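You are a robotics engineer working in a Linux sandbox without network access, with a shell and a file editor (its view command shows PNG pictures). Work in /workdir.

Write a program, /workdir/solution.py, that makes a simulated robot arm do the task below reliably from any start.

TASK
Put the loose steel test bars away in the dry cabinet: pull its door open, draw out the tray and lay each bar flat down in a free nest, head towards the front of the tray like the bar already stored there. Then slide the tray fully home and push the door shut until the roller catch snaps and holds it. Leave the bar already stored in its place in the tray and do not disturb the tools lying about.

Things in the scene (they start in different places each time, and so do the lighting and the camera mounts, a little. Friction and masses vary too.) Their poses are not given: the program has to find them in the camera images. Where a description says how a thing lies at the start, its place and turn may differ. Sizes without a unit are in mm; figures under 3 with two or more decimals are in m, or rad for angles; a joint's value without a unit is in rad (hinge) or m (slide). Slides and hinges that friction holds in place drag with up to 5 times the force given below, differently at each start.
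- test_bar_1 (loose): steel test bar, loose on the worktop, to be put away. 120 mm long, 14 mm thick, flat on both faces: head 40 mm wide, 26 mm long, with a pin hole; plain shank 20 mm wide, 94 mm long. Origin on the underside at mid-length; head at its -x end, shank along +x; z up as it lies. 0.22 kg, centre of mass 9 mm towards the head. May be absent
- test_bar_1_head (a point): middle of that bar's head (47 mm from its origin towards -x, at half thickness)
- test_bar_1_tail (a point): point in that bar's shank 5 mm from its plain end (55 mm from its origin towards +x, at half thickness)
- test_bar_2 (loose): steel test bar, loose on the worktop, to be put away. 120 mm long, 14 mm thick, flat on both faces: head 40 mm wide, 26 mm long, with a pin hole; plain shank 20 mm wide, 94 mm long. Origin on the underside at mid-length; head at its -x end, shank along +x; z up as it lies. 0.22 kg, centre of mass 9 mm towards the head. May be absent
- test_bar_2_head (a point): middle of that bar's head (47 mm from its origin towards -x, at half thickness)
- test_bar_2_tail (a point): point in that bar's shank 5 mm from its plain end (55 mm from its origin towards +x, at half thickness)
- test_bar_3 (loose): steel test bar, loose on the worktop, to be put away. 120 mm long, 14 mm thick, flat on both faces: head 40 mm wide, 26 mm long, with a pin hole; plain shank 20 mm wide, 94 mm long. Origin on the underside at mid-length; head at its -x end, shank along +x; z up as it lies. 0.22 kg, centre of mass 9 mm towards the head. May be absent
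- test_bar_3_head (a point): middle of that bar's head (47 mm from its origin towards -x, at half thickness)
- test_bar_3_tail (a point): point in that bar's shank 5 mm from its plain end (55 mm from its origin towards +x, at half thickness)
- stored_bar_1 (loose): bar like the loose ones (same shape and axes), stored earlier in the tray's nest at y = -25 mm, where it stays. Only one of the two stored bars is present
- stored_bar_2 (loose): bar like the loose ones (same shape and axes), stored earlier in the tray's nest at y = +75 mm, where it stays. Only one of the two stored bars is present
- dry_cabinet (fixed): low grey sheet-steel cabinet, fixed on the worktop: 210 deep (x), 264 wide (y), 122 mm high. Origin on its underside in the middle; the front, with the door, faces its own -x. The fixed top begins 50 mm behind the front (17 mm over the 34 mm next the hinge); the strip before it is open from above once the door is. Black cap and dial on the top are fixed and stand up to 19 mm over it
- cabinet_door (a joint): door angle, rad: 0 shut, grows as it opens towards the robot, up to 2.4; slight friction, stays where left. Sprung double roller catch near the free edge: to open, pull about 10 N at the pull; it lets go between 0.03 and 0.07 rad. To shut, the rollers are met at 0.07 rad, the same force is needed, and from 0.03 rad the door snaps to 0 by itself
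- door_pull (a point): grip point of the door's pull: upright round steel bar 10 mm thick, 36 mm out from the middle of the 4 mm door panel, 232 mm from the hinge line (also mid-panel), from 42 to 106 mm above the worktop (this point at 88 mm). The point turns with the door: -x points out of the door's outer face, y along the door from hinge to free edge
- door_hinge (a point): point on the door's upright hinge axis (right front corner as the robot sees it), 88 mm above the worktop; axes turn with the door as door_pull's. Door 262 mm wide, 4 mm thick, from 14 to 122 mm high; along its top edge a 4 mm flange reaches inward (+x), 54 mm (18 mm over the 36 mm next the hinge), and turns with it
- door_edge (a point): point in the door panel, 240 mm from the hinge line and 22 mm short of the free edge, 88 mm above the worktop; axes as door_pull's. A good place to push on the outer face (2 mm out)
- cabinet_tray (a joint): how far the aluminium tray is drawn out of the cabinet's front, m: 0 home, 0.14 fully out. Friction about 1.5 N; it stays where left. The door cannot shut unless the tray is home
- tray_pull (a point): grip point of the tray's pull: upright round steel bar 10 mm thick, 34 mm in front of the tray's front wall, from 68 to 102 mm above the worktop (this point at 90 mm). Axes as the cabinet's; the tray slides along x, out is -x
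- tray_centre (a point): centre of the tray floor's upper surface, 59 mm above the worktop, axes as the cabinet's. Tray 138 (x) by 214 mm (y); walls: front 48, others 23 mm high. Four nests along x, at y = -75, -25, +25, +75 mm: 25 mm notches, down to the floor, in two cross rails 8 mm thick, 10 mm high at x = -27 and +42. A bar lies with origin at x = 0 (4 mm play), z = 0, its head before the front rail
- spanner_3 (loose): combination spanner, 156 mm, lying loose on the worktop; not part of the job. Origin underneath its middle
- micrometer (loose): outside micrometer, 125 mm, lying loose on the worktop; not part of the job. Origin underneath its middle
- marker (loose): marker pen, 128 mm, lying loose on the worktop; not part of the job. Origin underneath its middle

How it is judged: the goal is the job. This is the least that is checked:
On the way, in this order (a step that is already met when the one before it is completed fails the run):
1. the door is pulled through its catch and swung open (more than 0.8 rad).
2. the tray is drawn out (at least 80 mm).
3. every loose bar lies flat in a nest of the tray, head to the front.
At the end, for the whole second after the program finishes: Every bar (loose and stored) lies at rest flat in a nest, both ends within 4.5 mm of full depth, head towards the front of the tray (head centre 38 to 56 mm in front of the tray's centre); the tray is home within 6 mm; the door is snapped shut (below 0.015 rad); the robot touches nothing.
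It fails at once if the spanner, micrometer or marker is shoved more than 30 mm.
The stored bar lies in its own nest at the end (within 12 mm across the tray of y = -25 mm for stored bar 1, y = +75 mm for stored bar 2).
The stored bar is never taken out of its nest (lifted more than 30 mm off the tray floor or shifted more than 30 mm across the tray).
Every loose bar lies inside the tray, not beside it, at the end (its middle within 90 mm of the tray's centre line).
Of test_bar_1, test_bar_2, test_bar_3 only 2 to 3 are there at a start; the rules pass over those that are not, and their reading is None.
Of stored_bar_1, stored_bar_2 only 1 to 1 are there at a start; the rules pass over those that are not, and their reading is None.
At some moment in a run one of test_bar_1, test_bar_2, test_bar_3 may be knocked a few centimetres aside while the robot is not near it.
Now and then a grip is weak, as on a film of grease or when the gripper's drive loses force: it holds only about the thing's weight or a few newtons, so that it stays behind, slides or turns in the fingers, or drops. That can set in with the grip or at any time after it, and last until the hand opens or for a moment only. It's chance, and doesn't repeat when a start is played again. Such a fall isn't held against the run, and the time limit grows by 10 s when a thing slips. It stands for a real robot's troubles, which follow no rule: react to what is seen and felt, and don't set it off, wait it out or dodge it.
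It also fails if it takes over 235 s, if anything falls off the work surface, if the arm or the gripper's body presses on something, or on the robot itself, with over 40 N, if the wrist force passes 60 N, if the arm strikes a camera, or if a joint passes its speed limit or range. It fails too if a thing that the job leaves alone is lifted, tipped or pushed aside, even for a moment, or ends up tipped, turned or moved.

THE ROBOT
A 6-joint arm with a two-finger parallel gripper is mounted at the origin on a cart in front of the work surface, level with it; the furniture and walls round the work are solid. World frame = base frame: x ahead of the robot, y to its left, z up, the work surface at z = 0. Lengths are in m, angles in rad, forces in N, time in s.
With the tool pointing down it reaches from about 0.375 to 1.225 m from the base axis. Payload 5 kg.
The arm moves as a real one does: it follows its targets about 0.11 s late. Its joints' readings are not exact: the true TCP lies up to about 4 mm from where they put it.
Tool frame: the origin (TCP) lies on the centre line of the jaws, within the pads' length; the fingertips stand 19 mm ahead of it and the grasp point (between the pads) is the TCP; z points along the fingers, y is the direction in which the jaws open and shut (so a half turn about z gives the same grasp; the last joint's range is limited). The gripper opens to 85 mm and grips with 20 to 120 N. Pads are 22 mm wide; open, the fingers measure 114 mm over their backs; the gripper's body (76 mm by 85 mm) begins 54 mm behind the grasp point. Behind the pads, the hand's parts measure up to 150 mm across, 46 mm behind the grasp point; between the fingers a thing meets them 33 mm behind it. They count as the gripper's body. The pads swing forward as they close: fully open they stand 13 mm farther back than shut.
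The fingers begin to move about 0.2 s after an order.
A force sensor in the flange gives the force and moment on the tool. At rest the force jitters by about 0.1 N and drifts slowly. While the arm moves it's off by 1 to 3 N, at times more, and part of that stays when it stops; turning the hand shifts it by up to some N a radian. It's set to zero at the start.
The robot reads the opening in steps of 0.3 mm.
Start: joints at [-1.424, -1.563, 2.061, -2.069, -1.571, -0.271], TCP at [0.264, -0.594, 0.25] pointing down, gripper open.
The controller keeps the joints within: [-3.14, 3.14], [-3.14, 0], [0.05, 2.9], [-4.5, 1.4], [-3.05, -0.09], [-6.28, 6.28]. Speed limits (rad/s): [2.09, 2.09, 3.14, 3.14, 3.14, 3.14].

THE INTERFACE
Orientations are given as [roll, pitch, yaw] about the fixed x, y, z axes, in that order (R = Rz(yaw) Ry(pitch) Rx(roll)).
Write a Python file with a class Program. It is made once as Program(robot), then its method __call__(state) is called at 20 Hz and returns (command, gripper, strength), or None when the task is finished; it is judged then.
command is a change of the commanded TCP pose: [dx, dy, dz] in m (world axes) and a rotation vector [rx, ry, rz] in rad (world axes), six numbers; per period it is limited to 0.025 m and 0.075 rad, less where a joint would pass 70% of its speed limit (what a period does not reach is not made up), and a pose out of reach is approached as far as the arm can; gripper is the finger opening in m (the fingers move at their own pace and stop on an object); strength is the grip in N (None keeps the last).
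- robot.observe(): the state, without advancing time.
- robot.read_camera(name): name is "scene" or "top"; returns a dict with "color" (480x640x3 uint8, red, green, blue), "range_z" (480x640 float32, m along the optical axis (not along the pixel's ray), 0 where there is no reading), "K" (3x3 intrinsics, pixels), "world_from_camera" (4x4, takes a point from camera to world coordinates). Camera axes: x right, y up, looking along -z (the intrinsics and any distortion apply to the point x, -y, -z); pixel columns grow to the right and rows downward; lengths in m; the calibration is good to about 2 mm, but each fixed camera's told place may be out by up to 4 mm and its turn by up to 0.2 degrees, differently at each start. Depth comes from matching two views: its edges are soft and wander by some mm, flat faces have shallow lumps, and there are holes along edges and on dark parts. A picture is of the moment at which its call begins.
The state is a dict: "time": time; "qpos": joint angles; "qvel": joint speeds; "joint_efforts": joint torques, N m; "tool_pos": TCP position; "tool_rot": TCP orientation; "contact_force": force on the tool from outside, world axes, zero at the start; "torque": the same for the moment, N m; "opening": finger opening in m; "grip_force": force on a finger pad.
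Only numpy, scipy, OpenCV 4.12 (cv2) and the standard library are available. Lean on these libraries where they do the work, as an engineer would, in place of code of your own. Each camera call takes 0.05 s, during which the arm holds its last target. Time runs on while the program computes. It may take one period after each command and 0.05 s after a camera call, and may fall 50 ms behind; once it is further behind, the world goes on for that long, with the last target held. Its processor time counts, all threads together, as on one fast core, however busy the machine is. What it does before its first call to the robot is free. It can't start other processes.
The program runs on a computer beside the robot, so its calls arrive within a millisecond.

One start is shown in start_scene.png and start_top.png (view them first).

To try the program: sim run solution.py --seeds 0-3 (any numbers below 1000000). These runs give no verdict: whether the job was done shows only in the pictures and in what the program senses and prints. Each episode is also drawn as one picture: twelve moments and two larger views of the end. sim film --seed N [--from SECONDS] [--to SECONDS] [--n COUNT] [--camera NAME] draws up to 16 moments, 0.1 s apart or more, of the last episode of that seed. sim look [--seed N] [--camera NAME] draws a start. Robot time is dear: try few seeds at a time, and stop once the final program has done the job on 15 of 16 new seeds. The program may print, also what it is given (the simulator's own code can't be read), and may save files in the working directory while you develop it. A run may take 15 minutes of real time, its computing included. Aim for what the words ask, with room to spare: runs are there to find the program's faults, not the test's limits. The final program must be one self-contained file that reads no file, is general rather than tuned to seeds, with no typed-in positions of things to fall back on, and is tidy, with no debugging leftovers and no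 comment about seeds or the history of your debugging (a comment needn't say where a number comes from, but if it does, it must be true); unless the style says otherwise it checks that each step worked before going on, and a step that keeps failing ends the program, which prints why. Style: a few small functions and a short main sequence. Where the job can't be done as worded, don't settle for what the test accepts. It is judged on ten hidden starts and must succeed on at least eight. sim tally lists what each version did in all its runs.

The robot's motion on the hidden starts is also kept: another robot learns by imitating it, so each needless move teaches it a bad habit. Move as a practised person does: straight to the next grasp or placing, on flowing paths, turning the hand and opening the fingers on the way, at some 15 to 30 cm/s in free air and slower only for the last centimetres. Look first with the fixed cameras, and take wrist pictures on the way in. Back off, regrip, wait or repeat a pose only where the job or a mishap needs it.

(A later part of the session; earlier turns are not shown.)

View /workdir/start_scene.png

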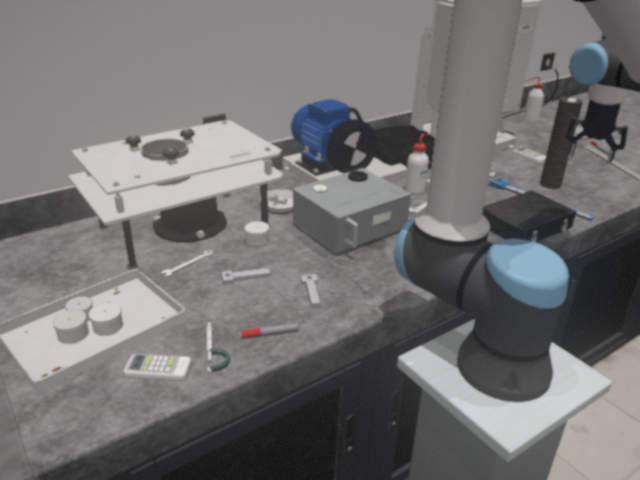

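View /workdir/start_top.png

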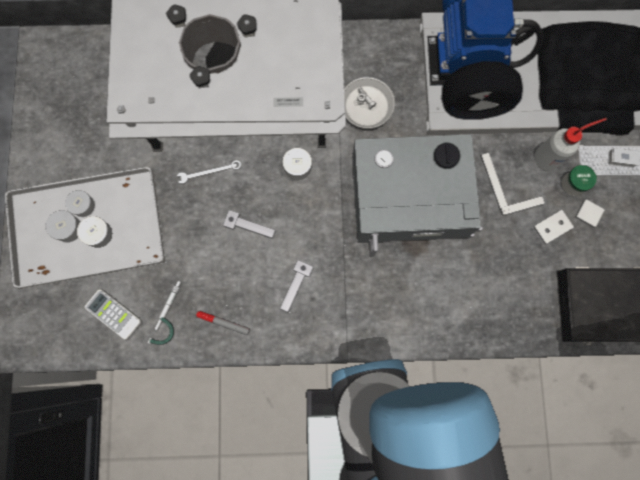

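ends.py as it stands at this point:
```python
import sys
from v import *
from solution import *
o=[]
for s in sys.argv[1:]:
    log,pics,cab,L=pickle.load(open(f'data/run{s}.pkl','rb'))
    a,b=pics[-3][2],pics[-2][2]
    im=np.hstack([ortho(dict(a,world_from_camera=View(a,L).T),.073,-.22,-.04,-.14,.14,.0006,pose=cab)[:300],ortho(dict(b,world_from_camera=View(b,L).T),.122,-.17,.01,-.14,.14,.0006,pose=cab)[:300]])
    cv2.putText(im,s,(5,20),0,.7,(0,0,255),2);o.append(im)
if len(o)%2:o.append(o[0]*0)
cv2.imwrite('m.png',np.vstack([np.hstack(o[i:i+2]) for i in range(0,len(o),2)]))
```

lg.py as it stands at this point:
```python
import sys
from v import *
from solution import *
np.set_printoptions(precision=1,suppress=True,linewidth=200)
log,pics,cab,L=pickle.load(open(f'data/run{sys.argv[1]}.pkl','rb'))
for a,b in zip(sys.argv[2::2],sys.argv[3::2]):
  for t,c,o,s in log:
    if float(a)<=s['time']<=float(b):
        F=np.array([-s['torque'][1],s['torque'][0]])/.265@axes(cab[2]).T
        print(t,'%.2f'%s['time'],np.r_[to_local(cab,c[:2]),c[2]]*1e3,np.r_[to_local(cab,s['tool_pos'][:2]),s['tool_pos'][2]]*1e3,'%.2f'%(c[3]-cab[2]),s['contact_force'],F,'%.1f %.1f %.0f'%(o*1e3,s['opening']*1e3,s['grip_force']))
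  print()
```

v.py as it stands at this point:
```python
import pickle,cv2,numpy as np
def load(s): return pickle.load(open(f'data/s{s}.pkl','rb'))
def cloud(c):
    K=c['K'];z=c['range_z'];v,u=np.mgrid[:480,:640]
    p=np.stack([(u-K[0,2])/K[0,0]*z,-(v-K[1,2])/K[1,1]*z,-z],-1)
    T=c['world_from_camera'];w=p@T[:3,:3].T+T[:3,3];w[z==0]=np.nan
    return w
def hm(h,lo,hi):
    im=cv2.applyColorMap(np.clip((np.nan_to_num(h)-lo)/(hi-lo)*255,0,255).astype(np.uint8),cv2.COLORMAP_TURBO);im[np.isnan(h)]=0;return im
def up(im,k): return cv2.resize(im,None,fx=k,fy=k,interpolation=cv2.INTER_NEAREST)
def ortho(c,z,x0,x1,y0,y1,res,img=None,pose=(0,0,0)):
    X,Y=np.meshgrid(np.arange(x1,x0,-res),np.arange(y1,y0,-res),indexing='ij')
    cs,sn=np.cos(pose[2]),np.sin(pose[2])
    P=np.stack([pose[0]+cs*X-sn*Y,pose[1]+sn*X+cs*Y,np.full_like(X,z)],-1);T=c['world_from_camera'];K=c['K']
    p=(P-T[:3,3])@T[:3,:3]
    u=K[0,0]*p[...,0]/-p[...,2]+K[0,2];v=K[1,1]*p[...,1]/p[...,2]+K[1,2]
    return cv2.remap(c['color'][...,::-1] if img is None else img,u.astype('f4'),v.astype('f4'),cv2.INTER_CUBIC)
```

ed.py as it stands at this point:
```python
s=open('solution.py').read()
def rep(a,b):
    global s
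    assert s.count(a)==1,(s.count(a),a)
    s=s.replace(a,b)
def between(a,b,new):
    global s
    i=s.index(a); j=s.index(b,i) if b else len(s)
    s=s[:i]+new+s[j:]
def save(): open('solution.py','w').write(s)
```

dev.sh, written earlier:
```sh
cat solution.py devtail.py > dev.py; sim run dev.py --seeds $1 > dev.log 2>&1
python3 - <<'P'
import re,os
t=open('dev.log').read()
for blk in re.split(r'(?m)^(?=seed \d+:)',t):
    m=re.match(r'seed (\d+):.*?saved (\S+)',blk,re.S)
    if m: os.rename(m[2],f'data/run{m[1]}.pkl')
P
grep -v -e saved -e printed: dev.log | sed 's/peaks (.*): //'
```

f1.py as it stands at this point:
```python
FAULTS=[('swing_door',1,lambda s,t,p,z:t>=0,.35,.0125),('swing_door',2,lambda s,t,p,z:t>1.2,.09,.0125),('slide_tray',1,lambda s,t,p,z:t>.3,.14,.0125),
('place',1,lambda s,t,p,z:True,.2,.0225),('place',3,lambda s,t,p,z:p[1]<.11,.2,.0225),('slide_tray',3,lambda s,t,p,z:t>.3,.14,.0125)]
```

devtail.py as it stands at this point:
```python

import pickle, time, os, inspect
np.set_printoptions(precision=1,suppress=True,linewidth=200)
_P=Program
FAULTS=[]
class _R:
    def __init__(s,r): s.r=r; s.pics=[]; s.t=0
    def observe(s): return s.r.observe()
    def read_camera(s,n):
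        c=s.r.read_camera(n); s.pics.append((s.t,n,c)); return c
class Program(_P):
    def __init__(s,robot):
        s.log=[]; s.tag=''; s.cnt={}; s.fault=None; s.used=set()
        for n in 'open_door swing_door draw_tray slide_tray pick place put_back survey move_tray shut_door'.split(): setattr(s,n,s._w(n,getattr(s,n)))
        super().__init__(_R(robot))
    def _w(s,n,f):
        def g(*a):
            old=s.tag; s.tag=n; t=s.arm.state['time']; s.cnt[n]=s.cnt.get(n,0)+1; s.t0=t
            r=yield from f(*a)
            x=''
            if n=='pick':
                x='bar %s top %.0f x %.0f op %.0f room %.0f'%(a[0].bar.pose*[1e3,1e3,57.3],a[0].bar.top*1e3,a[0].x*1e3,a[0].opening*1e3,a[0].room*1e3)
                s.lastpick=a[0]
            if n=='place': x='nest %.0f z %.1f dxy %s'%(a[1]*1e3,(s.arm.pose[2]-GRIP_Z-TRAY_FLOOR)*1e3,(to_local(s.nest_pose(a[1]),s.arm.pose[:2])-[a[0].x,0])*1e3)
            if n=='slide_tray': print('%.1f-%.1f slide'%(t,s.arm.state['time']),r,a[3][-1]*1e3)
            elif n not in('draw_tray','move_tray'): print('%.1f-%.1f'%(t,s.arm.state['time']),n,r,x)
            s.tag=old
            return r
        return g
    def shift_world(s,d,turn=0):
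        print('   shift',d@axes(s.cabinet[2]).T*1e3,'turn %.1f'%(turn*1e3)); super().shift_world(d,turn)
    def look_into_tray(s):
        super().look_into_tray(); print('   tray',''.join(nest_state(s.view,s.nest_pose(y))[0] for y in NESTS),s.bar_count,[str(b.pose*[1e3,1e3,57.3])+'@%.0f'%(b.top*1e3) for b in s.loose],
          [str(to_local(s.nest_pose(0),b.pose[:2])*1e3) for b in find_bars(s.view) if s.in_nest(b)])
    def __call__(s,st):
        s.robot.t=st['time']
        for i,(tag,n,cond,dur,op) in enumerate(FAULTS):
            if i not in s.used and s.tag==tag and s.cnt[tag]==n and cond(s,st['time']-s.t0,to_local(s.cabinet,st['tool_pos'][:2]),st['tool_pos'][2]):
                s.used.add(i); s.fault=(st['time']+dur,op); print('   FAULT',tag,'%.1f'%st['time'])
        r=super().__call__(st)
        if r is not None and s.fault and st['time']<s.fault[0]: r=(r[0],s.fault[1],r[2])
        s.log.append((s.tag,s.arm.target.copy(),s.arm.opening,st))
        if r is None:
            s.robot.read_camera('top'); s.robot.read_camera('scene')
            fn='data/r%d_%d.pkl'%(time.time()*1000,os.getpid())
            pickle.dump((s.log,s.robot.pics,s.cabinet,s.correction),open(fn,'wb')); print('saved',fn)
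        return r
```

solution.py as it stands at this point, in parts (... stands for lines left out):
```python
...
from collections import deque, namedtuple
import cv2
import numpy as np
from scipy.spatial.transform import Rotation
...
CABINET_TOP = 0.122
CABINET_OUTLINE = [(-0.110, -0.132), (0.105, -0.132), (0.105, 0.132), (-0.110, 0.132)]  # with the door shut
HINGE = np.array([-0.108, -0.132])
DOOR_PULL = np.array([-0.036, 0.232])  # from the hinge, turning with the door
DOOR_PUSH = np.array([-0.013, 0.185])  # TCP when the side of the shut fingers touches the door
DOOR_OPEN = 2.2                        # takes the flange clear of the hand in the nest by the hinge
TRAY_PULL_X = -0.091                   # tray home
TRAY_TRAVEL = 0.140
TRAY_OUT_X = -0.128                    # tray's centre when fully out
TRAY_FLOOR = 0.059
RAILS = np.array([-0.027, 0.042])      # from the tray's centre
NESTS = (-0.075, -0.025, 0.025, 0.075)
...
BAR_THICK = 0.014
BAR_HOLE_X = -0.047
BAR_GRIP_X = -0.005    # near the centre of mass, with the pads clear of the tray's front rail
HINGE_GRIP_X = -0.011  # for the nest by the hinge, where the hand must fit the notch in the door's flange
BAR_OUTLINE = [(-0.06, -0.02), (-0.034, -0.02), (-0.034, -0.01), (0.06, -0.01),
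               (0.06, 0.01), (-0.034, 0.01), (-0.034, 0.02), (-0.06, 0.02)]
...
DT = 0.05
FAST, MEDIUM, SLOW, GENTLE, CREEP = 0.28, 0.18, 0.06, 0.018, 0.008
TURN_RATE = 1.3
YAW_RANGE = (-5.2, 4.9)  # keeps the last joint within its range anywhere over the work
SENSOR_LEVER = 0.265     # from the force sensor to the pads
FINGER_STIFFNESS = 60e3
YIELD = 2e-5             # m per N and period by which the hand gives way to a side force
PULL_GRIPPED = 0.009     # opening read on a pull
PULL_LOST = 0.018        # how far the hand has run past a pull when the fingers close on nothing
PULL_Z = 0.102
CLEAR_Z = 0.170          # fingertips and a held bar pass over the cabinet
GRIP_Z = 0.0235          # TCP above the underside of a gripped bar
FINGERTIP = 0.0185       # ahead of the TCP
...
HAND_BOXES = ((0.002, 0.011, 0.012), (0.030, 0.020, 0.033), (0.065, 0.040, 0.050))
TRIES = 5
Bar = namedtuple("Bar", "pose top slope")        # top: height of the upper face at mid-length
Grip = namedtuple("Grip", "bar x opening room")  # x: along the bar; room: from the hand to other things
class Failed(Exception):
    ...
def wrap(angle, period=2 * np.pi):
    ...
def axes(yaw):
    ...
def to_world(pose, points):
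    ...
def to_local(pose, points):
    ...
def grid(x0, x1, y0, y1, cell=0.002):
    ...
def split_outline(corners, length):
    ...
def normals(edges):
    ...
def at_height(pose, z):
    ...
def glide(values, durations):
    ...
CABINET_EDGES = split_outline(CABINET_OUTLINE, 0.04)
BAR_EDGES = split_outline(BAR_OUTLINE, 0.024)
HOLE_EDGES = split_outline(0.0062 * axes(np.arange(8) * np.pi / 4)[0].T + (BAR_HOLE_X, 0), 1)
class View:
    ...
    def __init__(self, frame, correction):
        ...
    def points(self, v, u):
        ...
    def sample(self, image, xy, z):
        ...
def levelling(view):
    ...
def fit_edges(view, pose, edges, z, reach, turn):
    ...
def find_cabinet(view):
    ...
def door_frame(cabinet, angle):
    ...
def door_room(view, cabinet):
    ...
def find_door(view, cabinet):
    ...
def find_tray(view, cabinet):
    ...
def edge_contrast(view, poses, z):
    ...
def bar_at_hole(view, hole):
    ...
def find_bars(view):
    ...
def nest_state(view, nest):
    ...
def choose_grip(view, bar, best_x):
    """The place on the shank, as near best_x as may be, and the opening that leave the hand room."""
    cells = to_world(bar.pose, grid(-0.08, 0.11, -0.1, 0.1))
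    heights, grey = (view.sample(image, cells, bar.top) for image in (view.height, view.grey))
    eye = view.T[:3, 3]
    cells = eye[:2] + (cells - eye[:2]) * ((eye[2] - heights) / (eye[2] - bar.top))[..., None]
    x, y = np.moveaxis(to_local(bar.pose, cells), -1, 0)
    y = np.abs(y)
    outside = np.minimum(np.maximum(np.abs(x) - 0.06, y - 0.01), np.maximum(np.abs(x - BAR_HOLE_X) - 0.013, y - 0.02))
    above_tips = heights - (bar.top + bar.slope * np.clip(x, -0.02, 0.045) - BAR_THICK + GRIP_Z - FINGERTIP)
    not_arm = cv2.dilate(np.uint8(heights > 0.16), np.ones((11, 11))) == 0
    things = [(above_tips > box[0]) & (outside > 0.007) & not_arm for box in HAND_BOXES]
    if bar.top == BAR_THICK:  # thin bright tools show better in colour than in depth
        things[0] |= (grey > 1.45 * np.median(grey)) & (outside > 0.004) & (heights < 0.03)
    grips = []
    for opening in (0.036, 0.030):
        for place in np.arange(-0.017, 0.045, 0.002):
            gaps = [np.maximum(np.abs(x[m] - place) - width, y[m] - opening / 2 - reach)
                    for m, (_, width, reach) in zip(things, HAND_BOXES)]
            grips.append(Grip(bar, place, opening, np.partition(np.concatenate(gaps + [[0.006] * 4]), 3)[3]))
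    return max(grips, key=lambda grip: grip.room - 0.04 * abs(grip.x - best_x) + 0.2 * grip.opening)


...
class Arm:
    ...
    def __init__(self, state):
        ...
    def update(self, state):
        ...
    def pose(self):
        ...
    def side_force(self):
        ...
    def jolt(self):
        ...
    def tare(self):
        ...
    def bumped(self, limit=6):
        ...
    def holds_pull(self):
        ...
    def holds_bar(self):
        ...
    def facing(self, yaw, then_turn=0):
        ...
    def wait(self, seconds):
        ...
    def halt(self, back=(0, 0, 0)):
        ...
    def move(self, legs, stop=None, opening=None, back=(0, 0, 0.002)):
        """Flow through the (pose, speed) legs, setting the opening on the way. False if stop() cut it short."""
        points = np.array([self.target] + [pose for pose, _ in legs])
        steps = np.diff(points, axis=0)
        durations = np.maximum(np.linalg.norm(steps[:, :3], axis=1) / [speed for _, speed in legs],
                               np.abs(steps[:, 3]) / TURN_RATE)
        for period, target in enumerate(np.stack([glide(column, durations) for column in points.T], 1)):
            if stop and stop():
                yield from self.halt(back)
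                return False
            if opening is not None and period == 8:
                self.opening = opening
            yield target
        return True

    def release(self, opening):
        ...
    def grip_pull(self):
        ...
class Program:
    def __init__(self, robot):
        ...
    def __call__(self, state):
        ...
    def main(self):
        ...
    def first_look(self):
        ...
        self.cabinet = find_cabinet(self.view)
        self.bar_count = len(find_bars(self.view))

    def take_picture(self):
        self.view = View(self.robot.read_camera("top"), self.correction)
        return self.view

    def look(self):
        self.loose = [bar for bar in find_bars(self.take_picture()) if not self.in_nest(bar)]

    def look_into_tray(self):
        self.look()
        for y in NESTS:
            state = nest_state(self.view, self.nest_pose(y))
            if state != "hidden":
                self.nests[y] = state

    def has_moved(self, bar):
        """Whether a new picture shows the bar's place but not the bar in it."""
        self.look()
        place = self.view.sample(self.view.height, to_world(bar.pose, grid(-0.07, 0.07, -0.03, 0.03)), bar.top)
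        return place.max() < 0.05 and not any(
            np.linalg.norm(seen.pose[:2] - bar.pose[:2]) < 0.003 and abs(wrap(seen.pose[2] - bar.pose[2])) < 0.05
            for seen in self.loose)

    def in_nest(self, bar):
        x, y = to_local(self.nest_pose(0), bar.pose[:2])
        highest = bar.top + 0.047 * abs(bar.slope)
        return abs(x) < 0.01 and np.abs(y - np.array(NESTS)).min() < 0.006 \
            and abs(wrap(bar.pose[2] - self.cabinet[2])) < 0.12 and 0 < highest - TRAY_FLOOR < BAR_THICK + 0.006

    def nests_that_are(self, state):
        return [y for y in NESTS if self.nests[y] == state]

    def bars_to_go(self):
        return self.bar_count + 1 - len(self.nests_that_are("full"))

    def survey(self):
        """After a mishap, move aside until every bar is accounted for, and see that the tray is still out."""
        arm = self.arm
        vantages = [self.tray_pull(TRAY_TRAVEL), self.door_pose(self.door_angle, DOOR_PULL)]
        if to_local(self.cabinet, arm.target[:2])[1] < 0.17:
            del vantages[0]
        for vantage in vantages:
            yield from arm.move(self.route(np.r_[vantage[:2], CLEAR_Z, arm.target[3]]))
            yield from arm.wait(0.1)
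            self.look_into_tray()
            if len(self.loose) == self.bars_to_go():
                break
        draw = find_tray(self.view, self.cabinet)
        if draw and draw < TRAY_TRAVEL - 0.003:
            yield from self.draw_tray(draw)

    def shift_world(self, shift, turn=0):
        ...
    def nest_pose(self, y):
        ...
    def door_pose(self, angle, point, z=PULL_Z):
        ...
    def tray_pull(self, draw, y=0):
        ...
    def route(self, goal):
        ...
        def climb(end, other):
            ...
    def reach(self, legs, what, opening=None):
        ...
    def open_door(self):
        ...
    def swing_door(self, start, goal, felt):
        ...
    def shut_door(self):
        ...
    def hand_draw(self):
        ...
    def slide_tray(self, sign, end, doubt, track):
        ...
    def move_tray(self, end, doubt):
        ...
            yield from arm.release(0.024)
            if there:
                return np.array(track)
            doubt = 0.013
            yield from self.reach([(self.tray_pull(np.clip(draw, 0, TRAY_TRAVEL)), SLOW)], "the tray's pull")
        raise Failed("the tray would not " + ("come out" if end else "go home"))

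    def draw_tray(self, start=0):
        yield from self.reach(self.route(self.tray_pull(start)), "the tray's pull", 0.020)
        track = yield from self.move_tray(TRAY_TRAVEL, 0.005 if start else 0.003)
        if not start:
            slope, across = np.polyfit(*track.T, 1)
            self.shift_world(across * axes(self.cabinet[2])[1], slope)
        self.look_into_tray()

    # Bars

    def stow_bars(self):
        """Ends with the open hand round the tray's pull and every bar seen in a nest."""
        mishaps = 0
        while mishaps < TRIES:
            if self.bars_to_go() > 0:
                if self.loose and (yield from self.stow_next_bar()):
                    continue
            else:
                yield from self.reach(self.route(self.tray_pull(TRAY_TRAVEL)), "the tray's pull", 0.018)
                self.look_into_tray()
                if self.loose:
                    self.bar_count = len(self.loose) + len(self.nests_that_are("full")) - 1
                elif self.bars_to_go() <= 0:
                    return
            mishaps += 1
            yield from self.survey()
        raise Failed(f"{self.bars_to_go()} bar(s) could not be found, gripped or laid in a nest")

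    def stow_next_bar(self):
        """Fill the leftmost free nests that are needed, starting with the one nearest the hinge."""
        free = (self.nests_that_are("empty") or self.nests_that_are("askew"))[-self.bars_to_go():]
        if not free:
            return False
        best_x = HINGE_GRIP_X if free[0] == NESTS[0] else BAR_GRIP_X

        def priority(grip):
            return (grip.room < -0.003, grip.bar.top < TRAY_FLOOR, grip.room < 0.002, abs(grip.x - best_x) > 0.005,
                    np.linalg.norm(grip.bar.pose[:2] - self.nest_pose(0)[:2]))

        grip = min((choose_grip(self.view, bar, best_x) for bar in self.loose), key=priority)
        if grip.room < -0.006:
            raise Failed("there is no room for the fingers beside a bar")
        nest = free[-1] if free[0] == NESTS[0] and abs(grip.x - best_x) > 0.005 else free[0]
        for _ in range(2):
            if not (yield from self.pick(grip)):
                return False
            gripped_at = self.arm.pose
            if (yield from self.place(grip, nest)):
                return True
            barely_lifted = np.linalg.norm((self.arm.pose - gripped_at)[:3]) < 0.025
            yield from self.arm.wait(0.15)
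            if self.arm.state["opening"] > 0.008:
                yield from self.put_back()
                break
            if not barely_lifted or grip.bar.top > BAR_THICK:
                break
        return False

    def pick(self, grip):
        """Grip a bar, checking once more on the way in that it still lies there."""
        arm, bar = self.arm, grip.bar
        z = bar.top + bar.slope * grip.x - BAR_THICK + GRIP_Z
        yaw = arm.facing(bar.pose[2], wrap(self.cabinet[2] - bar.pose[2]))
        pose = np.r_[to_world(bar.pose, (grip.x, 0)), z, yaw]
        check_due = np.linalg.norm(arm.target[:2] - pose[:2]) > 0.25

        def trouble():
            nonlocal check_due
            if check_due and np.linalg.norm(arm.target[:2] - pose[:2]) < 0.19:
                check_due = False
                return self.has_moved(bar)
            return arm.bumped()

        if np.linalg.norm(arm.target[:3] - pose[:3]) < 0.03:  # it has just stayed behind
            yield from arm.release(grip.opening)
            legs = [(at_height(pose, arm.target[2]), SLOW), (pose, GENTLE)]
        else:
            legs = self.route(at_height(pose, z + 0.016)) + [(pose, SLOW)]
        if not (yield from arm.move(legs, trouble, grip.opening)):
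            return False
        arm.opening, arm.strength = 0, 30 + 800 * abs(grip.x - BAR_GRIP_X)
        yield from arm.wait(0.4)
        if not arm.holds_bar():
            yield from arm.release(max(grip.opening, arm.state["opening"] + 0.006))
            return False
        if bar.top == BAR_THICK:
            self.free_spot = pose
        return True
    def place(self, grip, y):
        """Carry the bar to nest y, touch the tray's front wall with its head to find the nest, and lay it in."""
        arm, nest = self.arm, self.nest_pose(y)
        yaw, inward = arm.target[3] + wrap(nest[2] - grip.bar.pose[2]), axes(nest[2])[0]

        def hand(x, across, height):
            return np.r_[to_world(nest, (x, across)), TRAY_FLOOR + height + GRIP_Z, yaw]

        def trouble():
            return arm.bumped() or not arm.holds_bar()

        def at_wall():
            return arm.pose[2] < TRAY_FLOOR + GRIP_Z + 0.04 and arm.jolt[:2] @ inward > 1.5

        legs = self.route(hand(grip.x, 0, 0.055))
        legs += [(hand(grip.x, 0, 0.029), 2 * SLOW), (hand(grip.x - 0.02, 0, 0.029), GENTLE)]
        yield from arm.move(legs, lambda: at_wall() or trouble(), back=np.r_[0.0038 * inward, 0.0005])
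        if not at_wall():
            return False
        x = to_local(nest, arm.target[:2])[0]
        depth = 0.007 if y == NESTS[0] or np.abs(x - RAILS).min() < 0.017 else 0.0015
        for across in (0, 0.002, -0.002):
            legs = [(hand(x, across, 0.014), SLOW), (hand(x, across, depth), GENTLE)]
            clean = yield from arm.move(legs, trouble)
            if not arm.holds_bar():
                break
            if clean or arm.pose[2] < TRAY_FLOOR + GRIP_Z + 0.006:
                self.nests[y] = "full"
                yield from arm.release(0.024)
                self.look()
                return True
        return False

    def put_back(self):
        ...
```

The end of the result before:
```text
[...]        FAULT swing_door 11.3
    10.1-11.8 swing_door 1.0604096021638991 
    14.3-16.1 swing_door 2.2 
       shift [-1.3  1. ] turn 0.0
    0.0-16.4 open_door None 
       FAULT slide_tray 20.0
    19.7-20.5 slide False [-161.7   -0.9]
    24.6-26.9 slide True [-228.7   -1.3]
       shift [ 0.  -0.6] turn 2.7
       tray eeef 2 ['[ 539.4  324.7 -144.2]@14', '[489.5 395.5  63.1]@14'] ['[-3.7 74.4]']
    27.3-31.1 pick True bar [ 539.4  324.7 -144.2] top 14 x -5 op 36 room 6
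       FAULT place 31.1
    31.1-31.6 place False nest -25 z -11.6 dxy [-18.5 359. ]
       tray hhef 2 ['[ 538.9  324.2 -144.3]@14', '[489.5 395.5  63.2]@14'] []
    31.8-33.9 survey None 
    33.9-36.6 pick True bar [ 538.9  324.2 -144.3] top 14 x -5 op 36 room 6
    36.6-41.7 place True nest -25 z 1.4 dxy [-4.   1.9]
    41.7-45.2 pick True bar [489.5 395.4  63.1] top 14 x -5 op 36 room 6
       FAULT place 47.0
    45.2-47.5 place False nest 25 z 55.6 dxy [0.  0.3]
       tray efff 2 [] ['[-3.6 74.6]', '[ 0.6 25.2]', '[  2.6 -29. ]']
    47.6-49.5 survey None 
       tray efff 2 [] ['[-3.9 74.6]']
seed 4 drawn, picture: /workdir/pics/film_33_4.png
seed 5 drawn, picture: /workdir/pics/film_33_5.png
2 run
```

```bash
cd /workdir; sed -i 's/def g(\*a):/def g(*a,**k):/; s/r=yield from f(\*a)/r=yield from f(*a,**k)/' devtail.py
cat > f1.py <<'E'
FAULTS=[('swing_door',1,lambda s,t,p,z:t>=0,.3,.0125),('swing_door',2,lambda s,t,p,z:t>1.2,.05,.0125),('slide_tray',1,lambda s,t,p,z:t>.3,.1,.0125),
('place',1,lambda s,t,p,z:True,.05,.0225),('place',3,lambda s,t,p,z:p[1]<.11,.2,.0225),('slide_tray',3,lambda s,t,p,z:t>.3,.1,.0125)]
E
bash dev.sh 4 f1.py;  python3 ends.py 4; python3 lg.py 4 5 6.2 | cut -c1-150
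```

```text
seed 4: ran (61.15 s)
  {'wrist_N': 38.1, 'joint_speed': 0.53}
       shift [0. 2.] turn 0.0
       FAULT swing_door 4.7
    4.7-5.3 swing_door 0.1396829725963503 
       FAULT swing_door 11.1
    9.8-12.9 swing_door 2.2 
    15.2-15.7 swing_door 2.2 
       shift [2.2 1. ] turn 0.0
    0.0-16.0 open_door None 
       FAULT slide_tray 19.4
    19.1-19.9 slide False [-154.1   -0.5]
    21.9-25.5 slide True [-239.    -1.2]
       shift [0.  0.1] turn 5.5
       tray eeef 2 ['[538.8 241.3 151.2]@14', '[419.  352.6 157.9]@14'] ['[-3.8 77.5]']
    25.9-28.9 pick True bar [538.8 241.3 151.2] top 14 x -5 op 36 room 6
       FAULT place 28.9
    28.9-29.2 place False nest -25 z -37.2 dxy [-33.3 298.7]
    29.4-31.6 pick True bar [538.8 241.3 151.2] top 14 x -5 op 36 room 6
    31.6-36.8 place True nest -25 z 1.4 dxy [-4.  0.]
    36.8-40.4 pick True bar [419.1 352.5 157.8] top 14 x -5 op 36 room 6
       FAULT place 42.7
    40.4-43.2 place False nest 25 z 77.4 dxy [-1.7  4.4]
       tray efff 2 [] ['[ 3.3 25.3]', '[ -1.8 -22.4]']
    43.4-45.2 survey None 
       tray efff 2 [] ['[-3.5 77.1]']
       FAULT slide_tray 48.1
    47.8-48.5 slide False [-168.1   -0. ]
    50.5-52.9 slide True [-92.9  -0. ]
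    53.1-59.8 shut_door None 
seed 4 drawn, picture: /workdir/pics/film_34_4.png
1 run
swing_door 5.00 [-159.4   97.3  102. ] [-150.5   98.9  102. ] 0.05 [ 5.4 -1.7  0. ] [ 0.7 -0.1] 0.0 12.5 0
swing_door 5.05 [-163.9   96.3  102. ] [-153.1   98.5  102. ] 0.07 [ 6.  -1.3 -0.8] [ 0.7 -0.1] 0.0 12.5 0
swing_door 5.10 [-169.8   94.9  102. ] [-156.1   97.9  102. ] 0.10 [ 6.  -0.9 -0.8] [ 0.8 -0.1] 0.0 12.5 0
swing_door 5.15 [-177.3   92.8  102. ] [-159.7   97.2  102. ] 0.13 [ 6.1 -0.2 -0.1] [ 0.9 -0.1] 0.0 12.5 0
swing_door 5.20 [-186.    90.1  102. ] [-164.3   96.1  102.1] 0.17 [ 6.4 -2.1 -0.9] [ 1.1 -0.1] 0.0 12.5 0
swing_door 5.25 [-195.5   86.6  102. ] [-170.3   94.5  102.1] 0.21 [ 7.8 -1.8 -0.9] [1. 0.] 0.0 6.5 0
swing_door 5.30 [-177.6   92.4  102.1] [-177.6   92.4  102.1] 0.21 [ 6.6 -0.9  0. ] [1.  0.1] 0.0 0.5 0
open_door 5.35 [-177.6   92.4  102.1] [-184.9   90.2  102. ] 0.21 [-1.3 -3.5 -0.2] [-2.5 -1.2] 28.0 0.0 0
open_door 5.40 [-177.6   92.4  102.1] [-184.9   90.5  101.7] 0.21 [ 3.7 -1.8 -1.2] [-0.3 -0.3] 28.0 0.0 0
open_door 5.45 [-177.6   92.4  102.1] [-181.2   91.3  102.1] 0.21 [ 6.1 -2.1 -0.9] [ 1.2 -0.1] 28.0 0.0 0
open_door 5.50 [-177.6   92.4  102.1] [-179.    91.9  102.3] 0.21 [ 6.5 -2.1  0. ] [ 1.  -0.1] 28.0 0.0 0
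open_door 5.55 [-177.6   92.4  102.1] [-178.1   92.1  102.2] 0.21 [ 5.7 -2.   0. ] [ 0.7 -0.1] 28.0 0.0 0
open_door 5.60 [-177.6   92.4  102.1] [-177.8   92.3  102.2] 0.21 [ 5.7 -1.4  0. ] [ 0.7 -0.1] 28.0 6.0 0
open_door 5.65 [-177.6   92.4  102.1] [-177.6   92.3  102.1] 0.21 [ 5.9 -1.9 -0.4] [ 0.6 -0.2] 28.0 13.3 0
open_door 5.70 [-177.6   92.4  102.1] [-177.6   92.4  102.1] 0.21 [ 5.5 -2.1  0.1] [ 0.6 -0.2] 28.0 20.7 0
open_door 5.75 [-177.5   92.4  102.1] [-177.6   92.4  102.1] 0.21 [ 5.5 -1.9 -0.3] [ 0.6 -0.2] 28.0 27.2 0
open_door 5.85 [-177.1   92.5  102.1] [-177.6   92.4  102.1] 0.21 [ 5.2 -1.7  0. ] [ 0.6 -0.2] 28.0 28.0 0
open_door 5.90 [-176.3   92.7  102.1] [-177.5   92.4  102.1] 0.20 [ 5.4 -2.2  0.1] [ 0.6 -0.2] 28.0 28.0 0
open_door 5.95 [-174.9   93.1  102.1] [-177.4   92.4  102.1] 0.19 [ 4.9 -2.1 -0.3] [ 0.5 -0.2] 28.0 28.0 0
open_door 6.00 [-172.8   93.6  102.1] [-176.9   92.6  102.1] 0.17 [ 5.2 -2.3 -0.3] [ 0.4 -0.2] 28.0 28.0 0
open_door 6.05 [-170.2   94.3  102.1] [-176.    92.8  102.1] 0.15 [ 5.6 -1.8 -0.5] [ 0.4 -0.2] 28.0 28.0 0
open_door 6.10 [-167.5   95.   102. ] [-174.6   93.2  102.1] 0.12 [ 4.7 -1.4 -0.1] [ 0.4 -0.2] 28.0 28.0 0
open_door 6.15 [-164.9   95.7  102. ] [-172.6   93.7  102.1] 0.10 [ 5.3 -1.9 -1. ] [ 0.4 -0.2] 28.0 28.0 0
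open_door 6.20 [-162.8   96.3  102. ] [-170.2   94.3  102.1] 0.08 [ 5.3 -1.1  0.5] [ 0.5 -0.2] 28.0 28.0 0
```

```bash
cd /workdir; python3 - <<'E'
from v import *
log=pickle.load(open('data/run4.pkl','rb'))[0]
print([(t,round(s['time'],2),round(np.linalg.norm(s['contact_force']))) for t,c,o,s in log if np.linalg.norm(s['contact_force'])>26])
E
cat > f2.py <<'E'
_P2=Program
class Program(_P2):
    def __init__(s,r):
        super().__init__(r); rel=s.arm.release; A=s.arm
        def release(o):
            if s.tag=='place':
                yield from A.wait(.2); A.tare(); t0=A.target.copy(); ax=axes(s.cabinet[2])[1]; out=[]
                for sg in (1,-1):
                    for i in range(30):
                        if abs(A.side_force@ax)>1: break
                        yield A.target+np.r_[sg*.0002*ax,0,0]
                    out.append((A.pose-t0)[:2]@ax*1e3)
                    yield t0; yield from A.wait(.3)
                print('   PROBE',np.array(out),'yaw %.2f'%(t0[3]-s.cabinet[2]))
            yield from rel(o)
        s.arm.release=release
E
bash dev.sh 5,6,7,11 f2.py
```

```text
[('swing_door', 11.4, 49), ('swing_door', 11.45, 34), ('swing_door', 11.6, 27), ('swing_door', 11.65, 37), ('swing_door', 11.7, 36), ('swing_door', 11.75, 30), ('move_tray', 25.5, 30), ('move_tray', 52.85, 32)]
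seed 5: ran (46.9 s)
  {'wrist_N': 29.18, 'joint_speed': 0.55}
       shift [0.  2.9] turn 0.0
    4.7-7.8 swing_door 2.2 
       shift [-1.2  1.1] turn 0.0
    0.0-8.1 open_door None 
    11.4-13.1 slide True [-231.1   -1.3]
       shift [-0.  -0.7] turn 2.6
       tray eeef 2 ['[ 539.4  324.8 -144.2]@14', '[489.7 395.2  63.1]@14'] ['[ 1.1 74.7]']
    13.4-17.2 pick True bar [ 539.4  324.8 -144.2] top 14 x -5 op 36 room 6
       PROBE [ 0.6 -4.4] yaw 3.14
    17.2-24.6 place True nest -25 z 1.4 dxy [-3.9  2. ]
    24.6-28.2 pick True bar [489.6 395.3  63.4] top 14 x -5 op 36 room 6
       PROBE [ 2.6 -2.7] yaw 3.14
    28.2-35.0 place True nest 25 z 1.4 dxy [-1.  0.]
       tray efff 2 [] ['[-1.4 74.6]']
    37.4-39.2 slide True [-90.9   0.1]
    39.5-45.5 shut_door None 
seed 6: ran (56.55 s)
  {'wrist_N': 29.87, 'joint_speed': 0.52}
       shift [0.  2.4] turn 0.0
    4.5-7.5 swing_door 2.2 
       shift [-1.   1.1] turn 0.0
    0.0-7.9 open_door None 
    11.2-12.8 slide True [-231.1   -1. ]
       shift [ 0.  -0.7] turn 1.3
       tray efee 3 ['[583.1 238.1 -43.9]@14', '[464.7 403.4  -4.8]@14', '[375.6 319.  125. ]@14'] []
    13.2-16.4 pick True bar [583.1 238.1 -43.9] top 14 x -11 op 36 room 6
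       PROBE [ 0.7 -4.4] yaw 3.14
    16.4-23.1 place True nest -75 z 6.9 dxy [-3.3  2.1]
    23.1-27.1 pick True bar [464.8 403.4  -4.4] top 14 x -5 op 36 room 6
       PROBE [ 2.2 -2.5] yaw 3.14
    27.1-34.0 place True nest 25 z 1.4 dxy [-2.7  0. ]
    34.0-37.6 pick True bar [390.5 377.8 125. ] top 14 x -5 op 36 room 6
       PROBE [ 2.5 -2.7] yaw 0.00
    37.6-44.7 place True nest 75 z 1.4 dxy [-0.8  0. ]
       tray ffff 3 [] ['[-3.4 74.1]']
    47.1-49.0 slide True [-90.9   0.1]
    49.3-55.1 shut_door None 
seed 7: ran (56.31 s, 0.06 s of it while the program computed)
  {'wrist_N': 28.75, 'joint_speed': 0.57}
       shift [0.  4.1] turn 0.0
    4.8-7.8 swing_door 2.2 
       shift [1.5 1.2] turn 0.0
    0.0-8.2 open_door None 
    11.4-13.1 slide True [-231.2   -0.9]
       shift [-0.  -1.2] turn -1.2
       tray efee 3 ['[590.8 347.  -95.4]@14', '[454.6 422.8 159.9]@14', '[424.9 273.5  68.7]@14'] []
    13.4-16.4 pick True bar [424.9 273.5  68.7] top 14 x -11 op 36 room 6
       PROBE [ 0.6 -4.5] yaw 3.14
    16.4-22.9 place True nest -75 z 6.9 dxy [-0.3  2. ]
    22.9-26.4 pick True bar [590.7 346.8 -95.3] top 14 x -5 op 36 room 6
       PROBE [ 0.6 -4.5] yaw 3.14
    26.4-33.2 place True nest 25 z 1.4 dxy [-2.2  2. ]
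    33.2-36.6 pick True bar [454.6 423.  159.9] top 14 x -5 op 36 room 6
       PROBE [ 0.4 -4.7] yaw 0.00
    36.6-44.4 place True nest 75 z 1.4 dxy [-3.3  2. ]
       tray ffff 3 [] []
    46.8-48.7 slide True [-90.9   0.1]
    49.0-54.9 shut_door None 
seed 11: ran (55.75 s)
  {'wrist_N': 29.56, 'joint_speed': 0.54}
       shift [0.  3.2] turn 0.0
    4.7-7.8 swing_door 2.2 
       shift [0.4 1.5] turn 0.0
    0.0-8.1 open_door None 
    11.4-13.1 slide True [-231.2   -1.4]
       shift [ 0.  -0.7] turn 3.2
       tray efee 3 ['[527.3 393.3 136.1]@14', '[460.9 293.   20.8]@14', '[443.5 171.4  21.6]@14'] []
    13.4-16.3 pick True bar [443.5 171.4  21.6] top 14 x -11 op 36 room 6
       PROBE [ 0.8 -4.5] yaw 3.14
    16.3-23.0 place True nest -75 z 6.9 dxy [-2.5  2. ]
    23.0-26.4 pick True bar [460.7 292.9  20.6] top 14 x -5 op 36 room 6
       PROBE [ 2.4 -2.5] yaw 3.14
    26.4-33.0 place True nest 25 z 1.4 dxy [-1.9  0. ]
    33.0-36.5 pick True bar [527.4 393.3 136.2] top 14 x -5 op 36 room 6
       PROBE [ 2.4 -2.7] yaw 0.00
    36.5-43.8 place True nest 75 z 1.4 dxy [-2.  0.]
       tray ffff 3 [] ['[-3.9 75.5]']
    46.2-48.1 slide True [-90.9   0.1]
    48.4-54.4 shut_door None 
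seed 5 drawn, picture: /workdir/pics/film_38_5.png
seed 6 drawn, picture: /workdir/pics/film_38_6.png
seed 7 drawn, picture: /workdir/pics/film_38_7.png
seed 11 drawn, picture: /workdir/pics/film_38_11.png
4 run
```

```bash
cd /workdir; python3 - <<'E'
from ed import *
rep('''        x = to_local(nest, arm.target[:2])[0]
''','''        yield from arm.wait(0.1)
        x = to_local(nest, arm.target[:2])[0]
''')
between("    def look(self)","    def has_moved",'''    def look(self, into_tray=False):
        """Update the loose bars from a new picture and, with the hand out of the tray, the nests."""
        view = self.take_picture()
        for y in NESTS if into_tray else ():
            state = nest_state(view, self.nest_pose(y))
            if state != "hidden":
                self.nests[y] = state
        self.loose = [bar for bar in find_bars(view) if not self.in_nest(bar)]

''')
between("    def in_nest","    def nests_that_are",'''    def in_nest(self, bar):
        x, y = to_local(self.nest_pose(0), bar.pose[:2])
        nest = min(NESTS, key=lambda nest: abs(nest - y))
        in_line = abs(x) < 0.012 and abs(y - nest) < 0.012 and abs(wrap(bar.pose[2] - self.cabinet[2])) < 0.15
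        flat = bar.top + 0.047 * abs(bar.slope) < TRAY_FLOOR + BAR_THICK + 0.006
        return in_line and bar.top > TRAY_FLOOR and (flat or self.nests[nest] == "full")

''')
import ed
ed.s=ed.s.replace("self.look_into_tray()","self.look(into_tray=True)")
between("    def survey","    def shift_world",'''    def look_from(self, vantage, into_tray=True):
        yield from self.arm.move(self.route(np.r_[vantage[:2], CLEAR_Z, self.arm.target[3]]))
        yield from self.arm.wait(0.1)
        self.look(into_tray)

    def survey(self):
        """After a mishap, move aside until every bar is accounted for, and see that the tray is still out."""
        over_worktop = to_local(self.cabinet, self.arm.target[:2])[1] > 0.17
        if over_worktop:
            yield from self.look_from(self.tray_pull(TRAY_TRAVEL))
        if not over_worktop or len(self.loose) != self.bars_to_go():
            yield from self.look_from(self.door_pose(self.door_angle, DOOR_PULL))
        draw = find_tray(self.view, self.cabinet)
        if draw and draw < TRAY_TRAVEL - 0.003:
            yield from self.draw_tray(draw)

''')
between("    def stow_bars","        for _ in range(2):",'''    def stow_bars(self):
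        """Ends with the open hand round the tray's pull and every bar seen in a nest."""
        mishaps, surveyed = 0, False
        while mishaps < TRIES:
            if self.bars_to_go() <= 0:
                yield from self.go_to_tray_pull(TRAY_TRAVEL)
                self.look(into_tray=True)
                if self.bars_to_go() <= 0 and not self.loose:
                    return
                self.bar_count = max(self.bar_count, len(self.loose) + len(self.nests_that_are("full")) - 1)
            elif plan := self.next_bar():
                if (yield from self.stow(*plan)):
                    surveyed = False
                    continue
            elif surveyed and not self.nests_that_are("askew"):
                yield from self.fetch_from_tray_side()
            yield from self.survey()
            mishaps, surveyed = mishaps + 1, True
        raise Failed(f"{self.bars_to_go()} bar(s) could not be found, gripped or laid in a nest")

    def next_bar(self):
        """The next grip and its nest, or None. The leftmost free nests are filled, from the hinge side on."""
        free = (self.nests_that_are("empty") or self.nests_that_are("askew"))[-self.bars_to_go():]
        best_x = HINGE_GRIP_X if NESTS[0] in free else BAR_GRIP_X
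        grips = [grip for bar in self.loose if (grip := choose_grip(self.view, bar, best_x)).room > -0.003]
        if not (free and grips):
            return None
        grip = min(grips, key=lambda grip: (grip.bar.top < TRAY_FLOOR, grip.room < 0.002, abs(grip.x - best_x) > 0.005,
                                            self.distance_to_tray(grip.bar)))
        return grip, free[-1] if NESTS[0] in free and abs(grip.x - best_x) > 0.005 else free[0]

    def distance_to_tray(self, bar):
        return np.linalg.norm(bar.pose[:2] - self.nest_pose(0)[:2])

    def fetch_from_tray_side(self):
        """With the tray pushed in for the while, move a bar that lies under it or too close to it."""
        yield from self.go_to_tray_pull(TRAY_TRAVEL)
        yield from self.move_tray(0, doubt=0.005)
        yield from self.look_from(self.door_pose(self.door_angle, DOOR_PULL), into_tray=False)
        if not self.loose:
            raise Failed("a bar is missing")
        grip = choose_grip(self.view, min(self.loose, key=self.distance_to_tray), BAR_GRIP_X)
        if grip.room < -0.005 or self.free_spot is None:
            raise Failed("there is no room for the fingers beside a bar")
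        if (yield from self.pick(grip)):
            yield from self.put_back()
        yield from self.draw_tray()

    def stow(self, grip, nest):
        """Pick and place one bar; if it stays behind at the lift, grip it again on the spot."""
''')
rep('''            gripped_at = self.arm.pose
''','''            gripped_at = self.arm.target
            if grip.bar.top == BAR_THICK:
                self.free_spot = gripped_at
''')
rep('''        if bar.top == BAR_THICK:
            self.free_spot = pose
        return True
''','''        return True
''')
rep('''    def draw_tray(self, start=0):
        yield from self.reach(self.route(self.tray_pull(start)), "the tray's pull", 0.020)
''','''    def go_to_tray_pull(self, draw):
        yield from self.reach(self.route(self.tray_pull(draw)), "the tray's pull", 0.020)

    def draw_tray(self, start=0):
        yield from self.go_to_tray_pull(start)
''')
save()
d=open('devtail.py').read()
d=d.replace("""    def look_into_tray(s):
        super().look_into_tray(); print(""","""    def look(s,into_tray=False):
        super().look(into_tray)
        if into_tray: print(""").replace("put_back survey","put_back fetch_from_tray_side survey")
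open('devtail.py','w').write(d)
E
cat > f1.py <<'E'
FAULTS=[('place',1,lambda s,t,p,z:p[1]<.22 and z>.13,.2,.0225),('place',3,lambda s,t,p,z:t>.7,.2,.0225)]
E
bash dev.sh 8,9,10,12 f1.py; python3 ends.py 8 9 10 12
```

```text
seed 8: ran (54.65 s)
  {'wrist_N': 30.13, 'joint_speed': 0.53}
       shift [0.  4.8] turn 0.0
    4.7-7.7 swing_door 2.2 
       shift [-1.2  1.3] turn 0.0
    0.0-8.1 open_door None 
    11.3-13.0 slide True [-231.1   -1.3]
       shift [-0.  -0.5] turn 3.2
       tray eeef 2 ['[442.2 217.3  82. ]@14', '[436.6 433.8  83.7]@14'] []
    13.3-16.5 pick True bar [442.2 217.3  82. ] top 14 x -5 op 36 room 6
       FAULT place 17.3
    16.5-17.8 place False nest -25 z 87.6 dxy [-44.7 161.7]
       tray eeef 2 ['[441.6 503.8  83.8]@14', '[443.3 179.9  65.9]@14'] ['[ 0.1 74. ]']
    17.9-20.1 survey None 
    20.1-23.6 pick True bar [443.3 179.9  65.9] top 14 x -5 op 36 room 6
    23.6-28.1 place True nest -25 z 1.4 dxy [-1.5  0.1]
    28.1-31.9 pick True bar [441.7 503.8  83.8] top 14 x -5 op 36 room 6
       FAULT place 32.7
    31.9-33.2 place False nest 25 z 64.6 dxy [-35.  309.2]
       tray efef 2 ['[459.3 381.4  59.9]@14'] ['[ 0.  74.3]']
    33.4-35.2 survey None 
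    35.2-38.2 pick True bar [459.3 381.4  59.9] top 14 x -5 op 36 room 6
    38.2-42.6 place True nest 25 z 1.4 dxy [-0.9  0. ]
       tray efff 2 [] []
    45.0-47.0 slide True [-90.9   0.1]
    47.3-53.2 shut_door None 
seed 9: ran (40.2 s)
  {'wrist_N': 30.1, 'joint_speed': 0.6}
       shift [0.  1.7] turn 0.0
    4.4-7.5 swing_door 2.2 
       shift [-4.8  0.8] turn 0.0
    0.0-7.8 open_door None 
    11.1-12.8 slide True [-231.1   -1.3]
       shift [ 0.  -0.2] turn 4.4
       tray eeef 2 ['[ 542.6  343.5 -170.7]@14', '[502.2 208.8  94.2]@14'] ['[-1.6 73.5]']
    13.1-16.2 pick True bar [502.2 208.8  94.2] top 14 x -5 op 36 room 6
       FAULT place 17.2
    16.2-17.8 place False nest -25 z 87.6 dxy [ -7.3 112.7]
       tray eeef 2 ['[ 542.7  343.4 -170.7]@14', '[530.3  85.7  30. ]@14'] ['[-1.4 73.4]']
    17.9-19.9 survey None 
    19.9-24.1 pick True bar [ 542.7  343.4 -170.7] top 14 x -5 op 36 room 6
    24.1-29.6 place True nest -25 z 1.4 dxy [-4.9  0.1]
       tray efef 2 ['[530.3  85.8  30.1]@14'] ['[ -4.2 -26.6]', '[-1.6 73.5]']
    29.6-31.8 survey None 
    34.4-36.3 slide True [-91.    0.1]
    Stopped: there is no room for the fingers beside a bar
seed 10: ran (54.15 s)
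  {'wrist_N': 29.2, 'joint_speed': 0.58}
       shift [-0.   5.4] turn 0.0
    4.5-7.5 swing_door 2.2 
       shift [0.2 1.5] turn 0.0
    0.0-7.8 open_door None 
    11.1-12.8 slide True [-231.1   -1.5]
       shift [ 0.  -0.3] turn 5.0
       tray efee 2 ['[572.9 313.2  36.6]@14', '[ 489.   387.9 -124.4]@14'] []
    13.2-16.5 pick True bar [572.9 313.2  36.6] top 14 x -5 op 36 room 6
       FAULT place 17.8
    16.5-18.3 place False nest 25 z 87.5 dxy [-2.4 57.9]
       tray efee 2 ['[ 530.3  379.4 -124.6]@14', '[547.1 111.1 -17.4]@14'] ['[  0.8 -23.6]']
    18.4-20.4 survey None 
    20.4-24.1 pick True bar [547.1 111.1 -17.4] top 14 x -5 op 36 room 6
    24.1-28.2 place True nest 25 z 1.4 dxy [-2.3  0. ]
    28.2-31.8 pick True bar [ 530.5  379.5 -124.5] top 14 x -5 op 36 room 6
       FAULT place 32.5
    31.8-33.0 place False nest 75 z 68.4 dxy [-37.6 235. ]
       tray hffe 2 ['[536.8 261.3 -95.5]@14'] ['[-3.2 27. ]']
    33.2-35.0 survey None 
    35.0-37.8 pick True bar [536.8 261.3 -95.5] top 14 x -5 op 36 room 6
    37.8-42.1 place True nest 75 z 1.4 dxy [-3.7  0. ]
       tray efff 2 [] []
    44.6-46.5 slide True [-90.9   0.1]
    46.9-52.8 shut_door None 
seed 12: ran (53.3 s)
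  {'wrist_N': 28.84, 'joint_speed': 0.55}
       shift [-0.  3.] turn 0.0
    4.8-7.8 swing_door 2.2 
       shift [1.8 1.7] turn 0.0
    0.0-8.2 open_door None 
    11.4-13.1 slide True [-231.2   -1.5]
       shift [ 0.  -0.7] turn 3.4
       tray efee 2 ['[588.5 314.  144.1]@14', '[534.6 266.3  34.7]@14'] []
    13.4-16.4 pick True bar [534.6 266.3  34.7] top 14 x -5 op 36 room 6
       FAULT place 17.4
    16.4-17.9 place False nest 25 z 87.5 dxy [-3.5 57.8]
       tray efee 2 ['[588.3 313.9 144.1]@14', '[505.6 218.7   7. ]@14'] ['[  0.2 -26.1]']
    18.0-19.9 survey None 
    19.9-23.6 pick True bar [505.6 218.7   7. ] top 14 x -5 op 36 room 6
    23.6-27.8 place True nest 25 z 1.4 dxy [-1.1  0. ]
    27.8-30.9 pick True bar [588.4 313.9 144.1] top 14 x -5 op 36 room 6
       FAULT place 31.6
    30.9-32.1 place False nest 75 z 71.5 dxy [ 28.8 161.8]
       tray ehfe 2 ['[562.3 270.9 113.5]@14'] []
    32.2-33.8 survey None 
    33.8-36.5 pick True bar [562.3 270.9 113.5] top 14 x -5 op 36 room 6
    36.5-41.2 place True nest 75 z 1.4 dxy [-2.7  0. ]
       tray efff 2 [] ['[-2.  74.2]']
    43.7-45.6 slide True [-90.9   0. ]
    46.0-51.9 shut_door None 
seed 8 drawn, picture: /workdir/pics/film_42_8.png
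seed 9 drawn, picture: /workdir/pics/film_42_9.png
seed 10 drawn, picture: /workdir/pics/film_42_10.png
seed 12 drawn, picture: /workdir/pics/film_42_12.png
4 run
```

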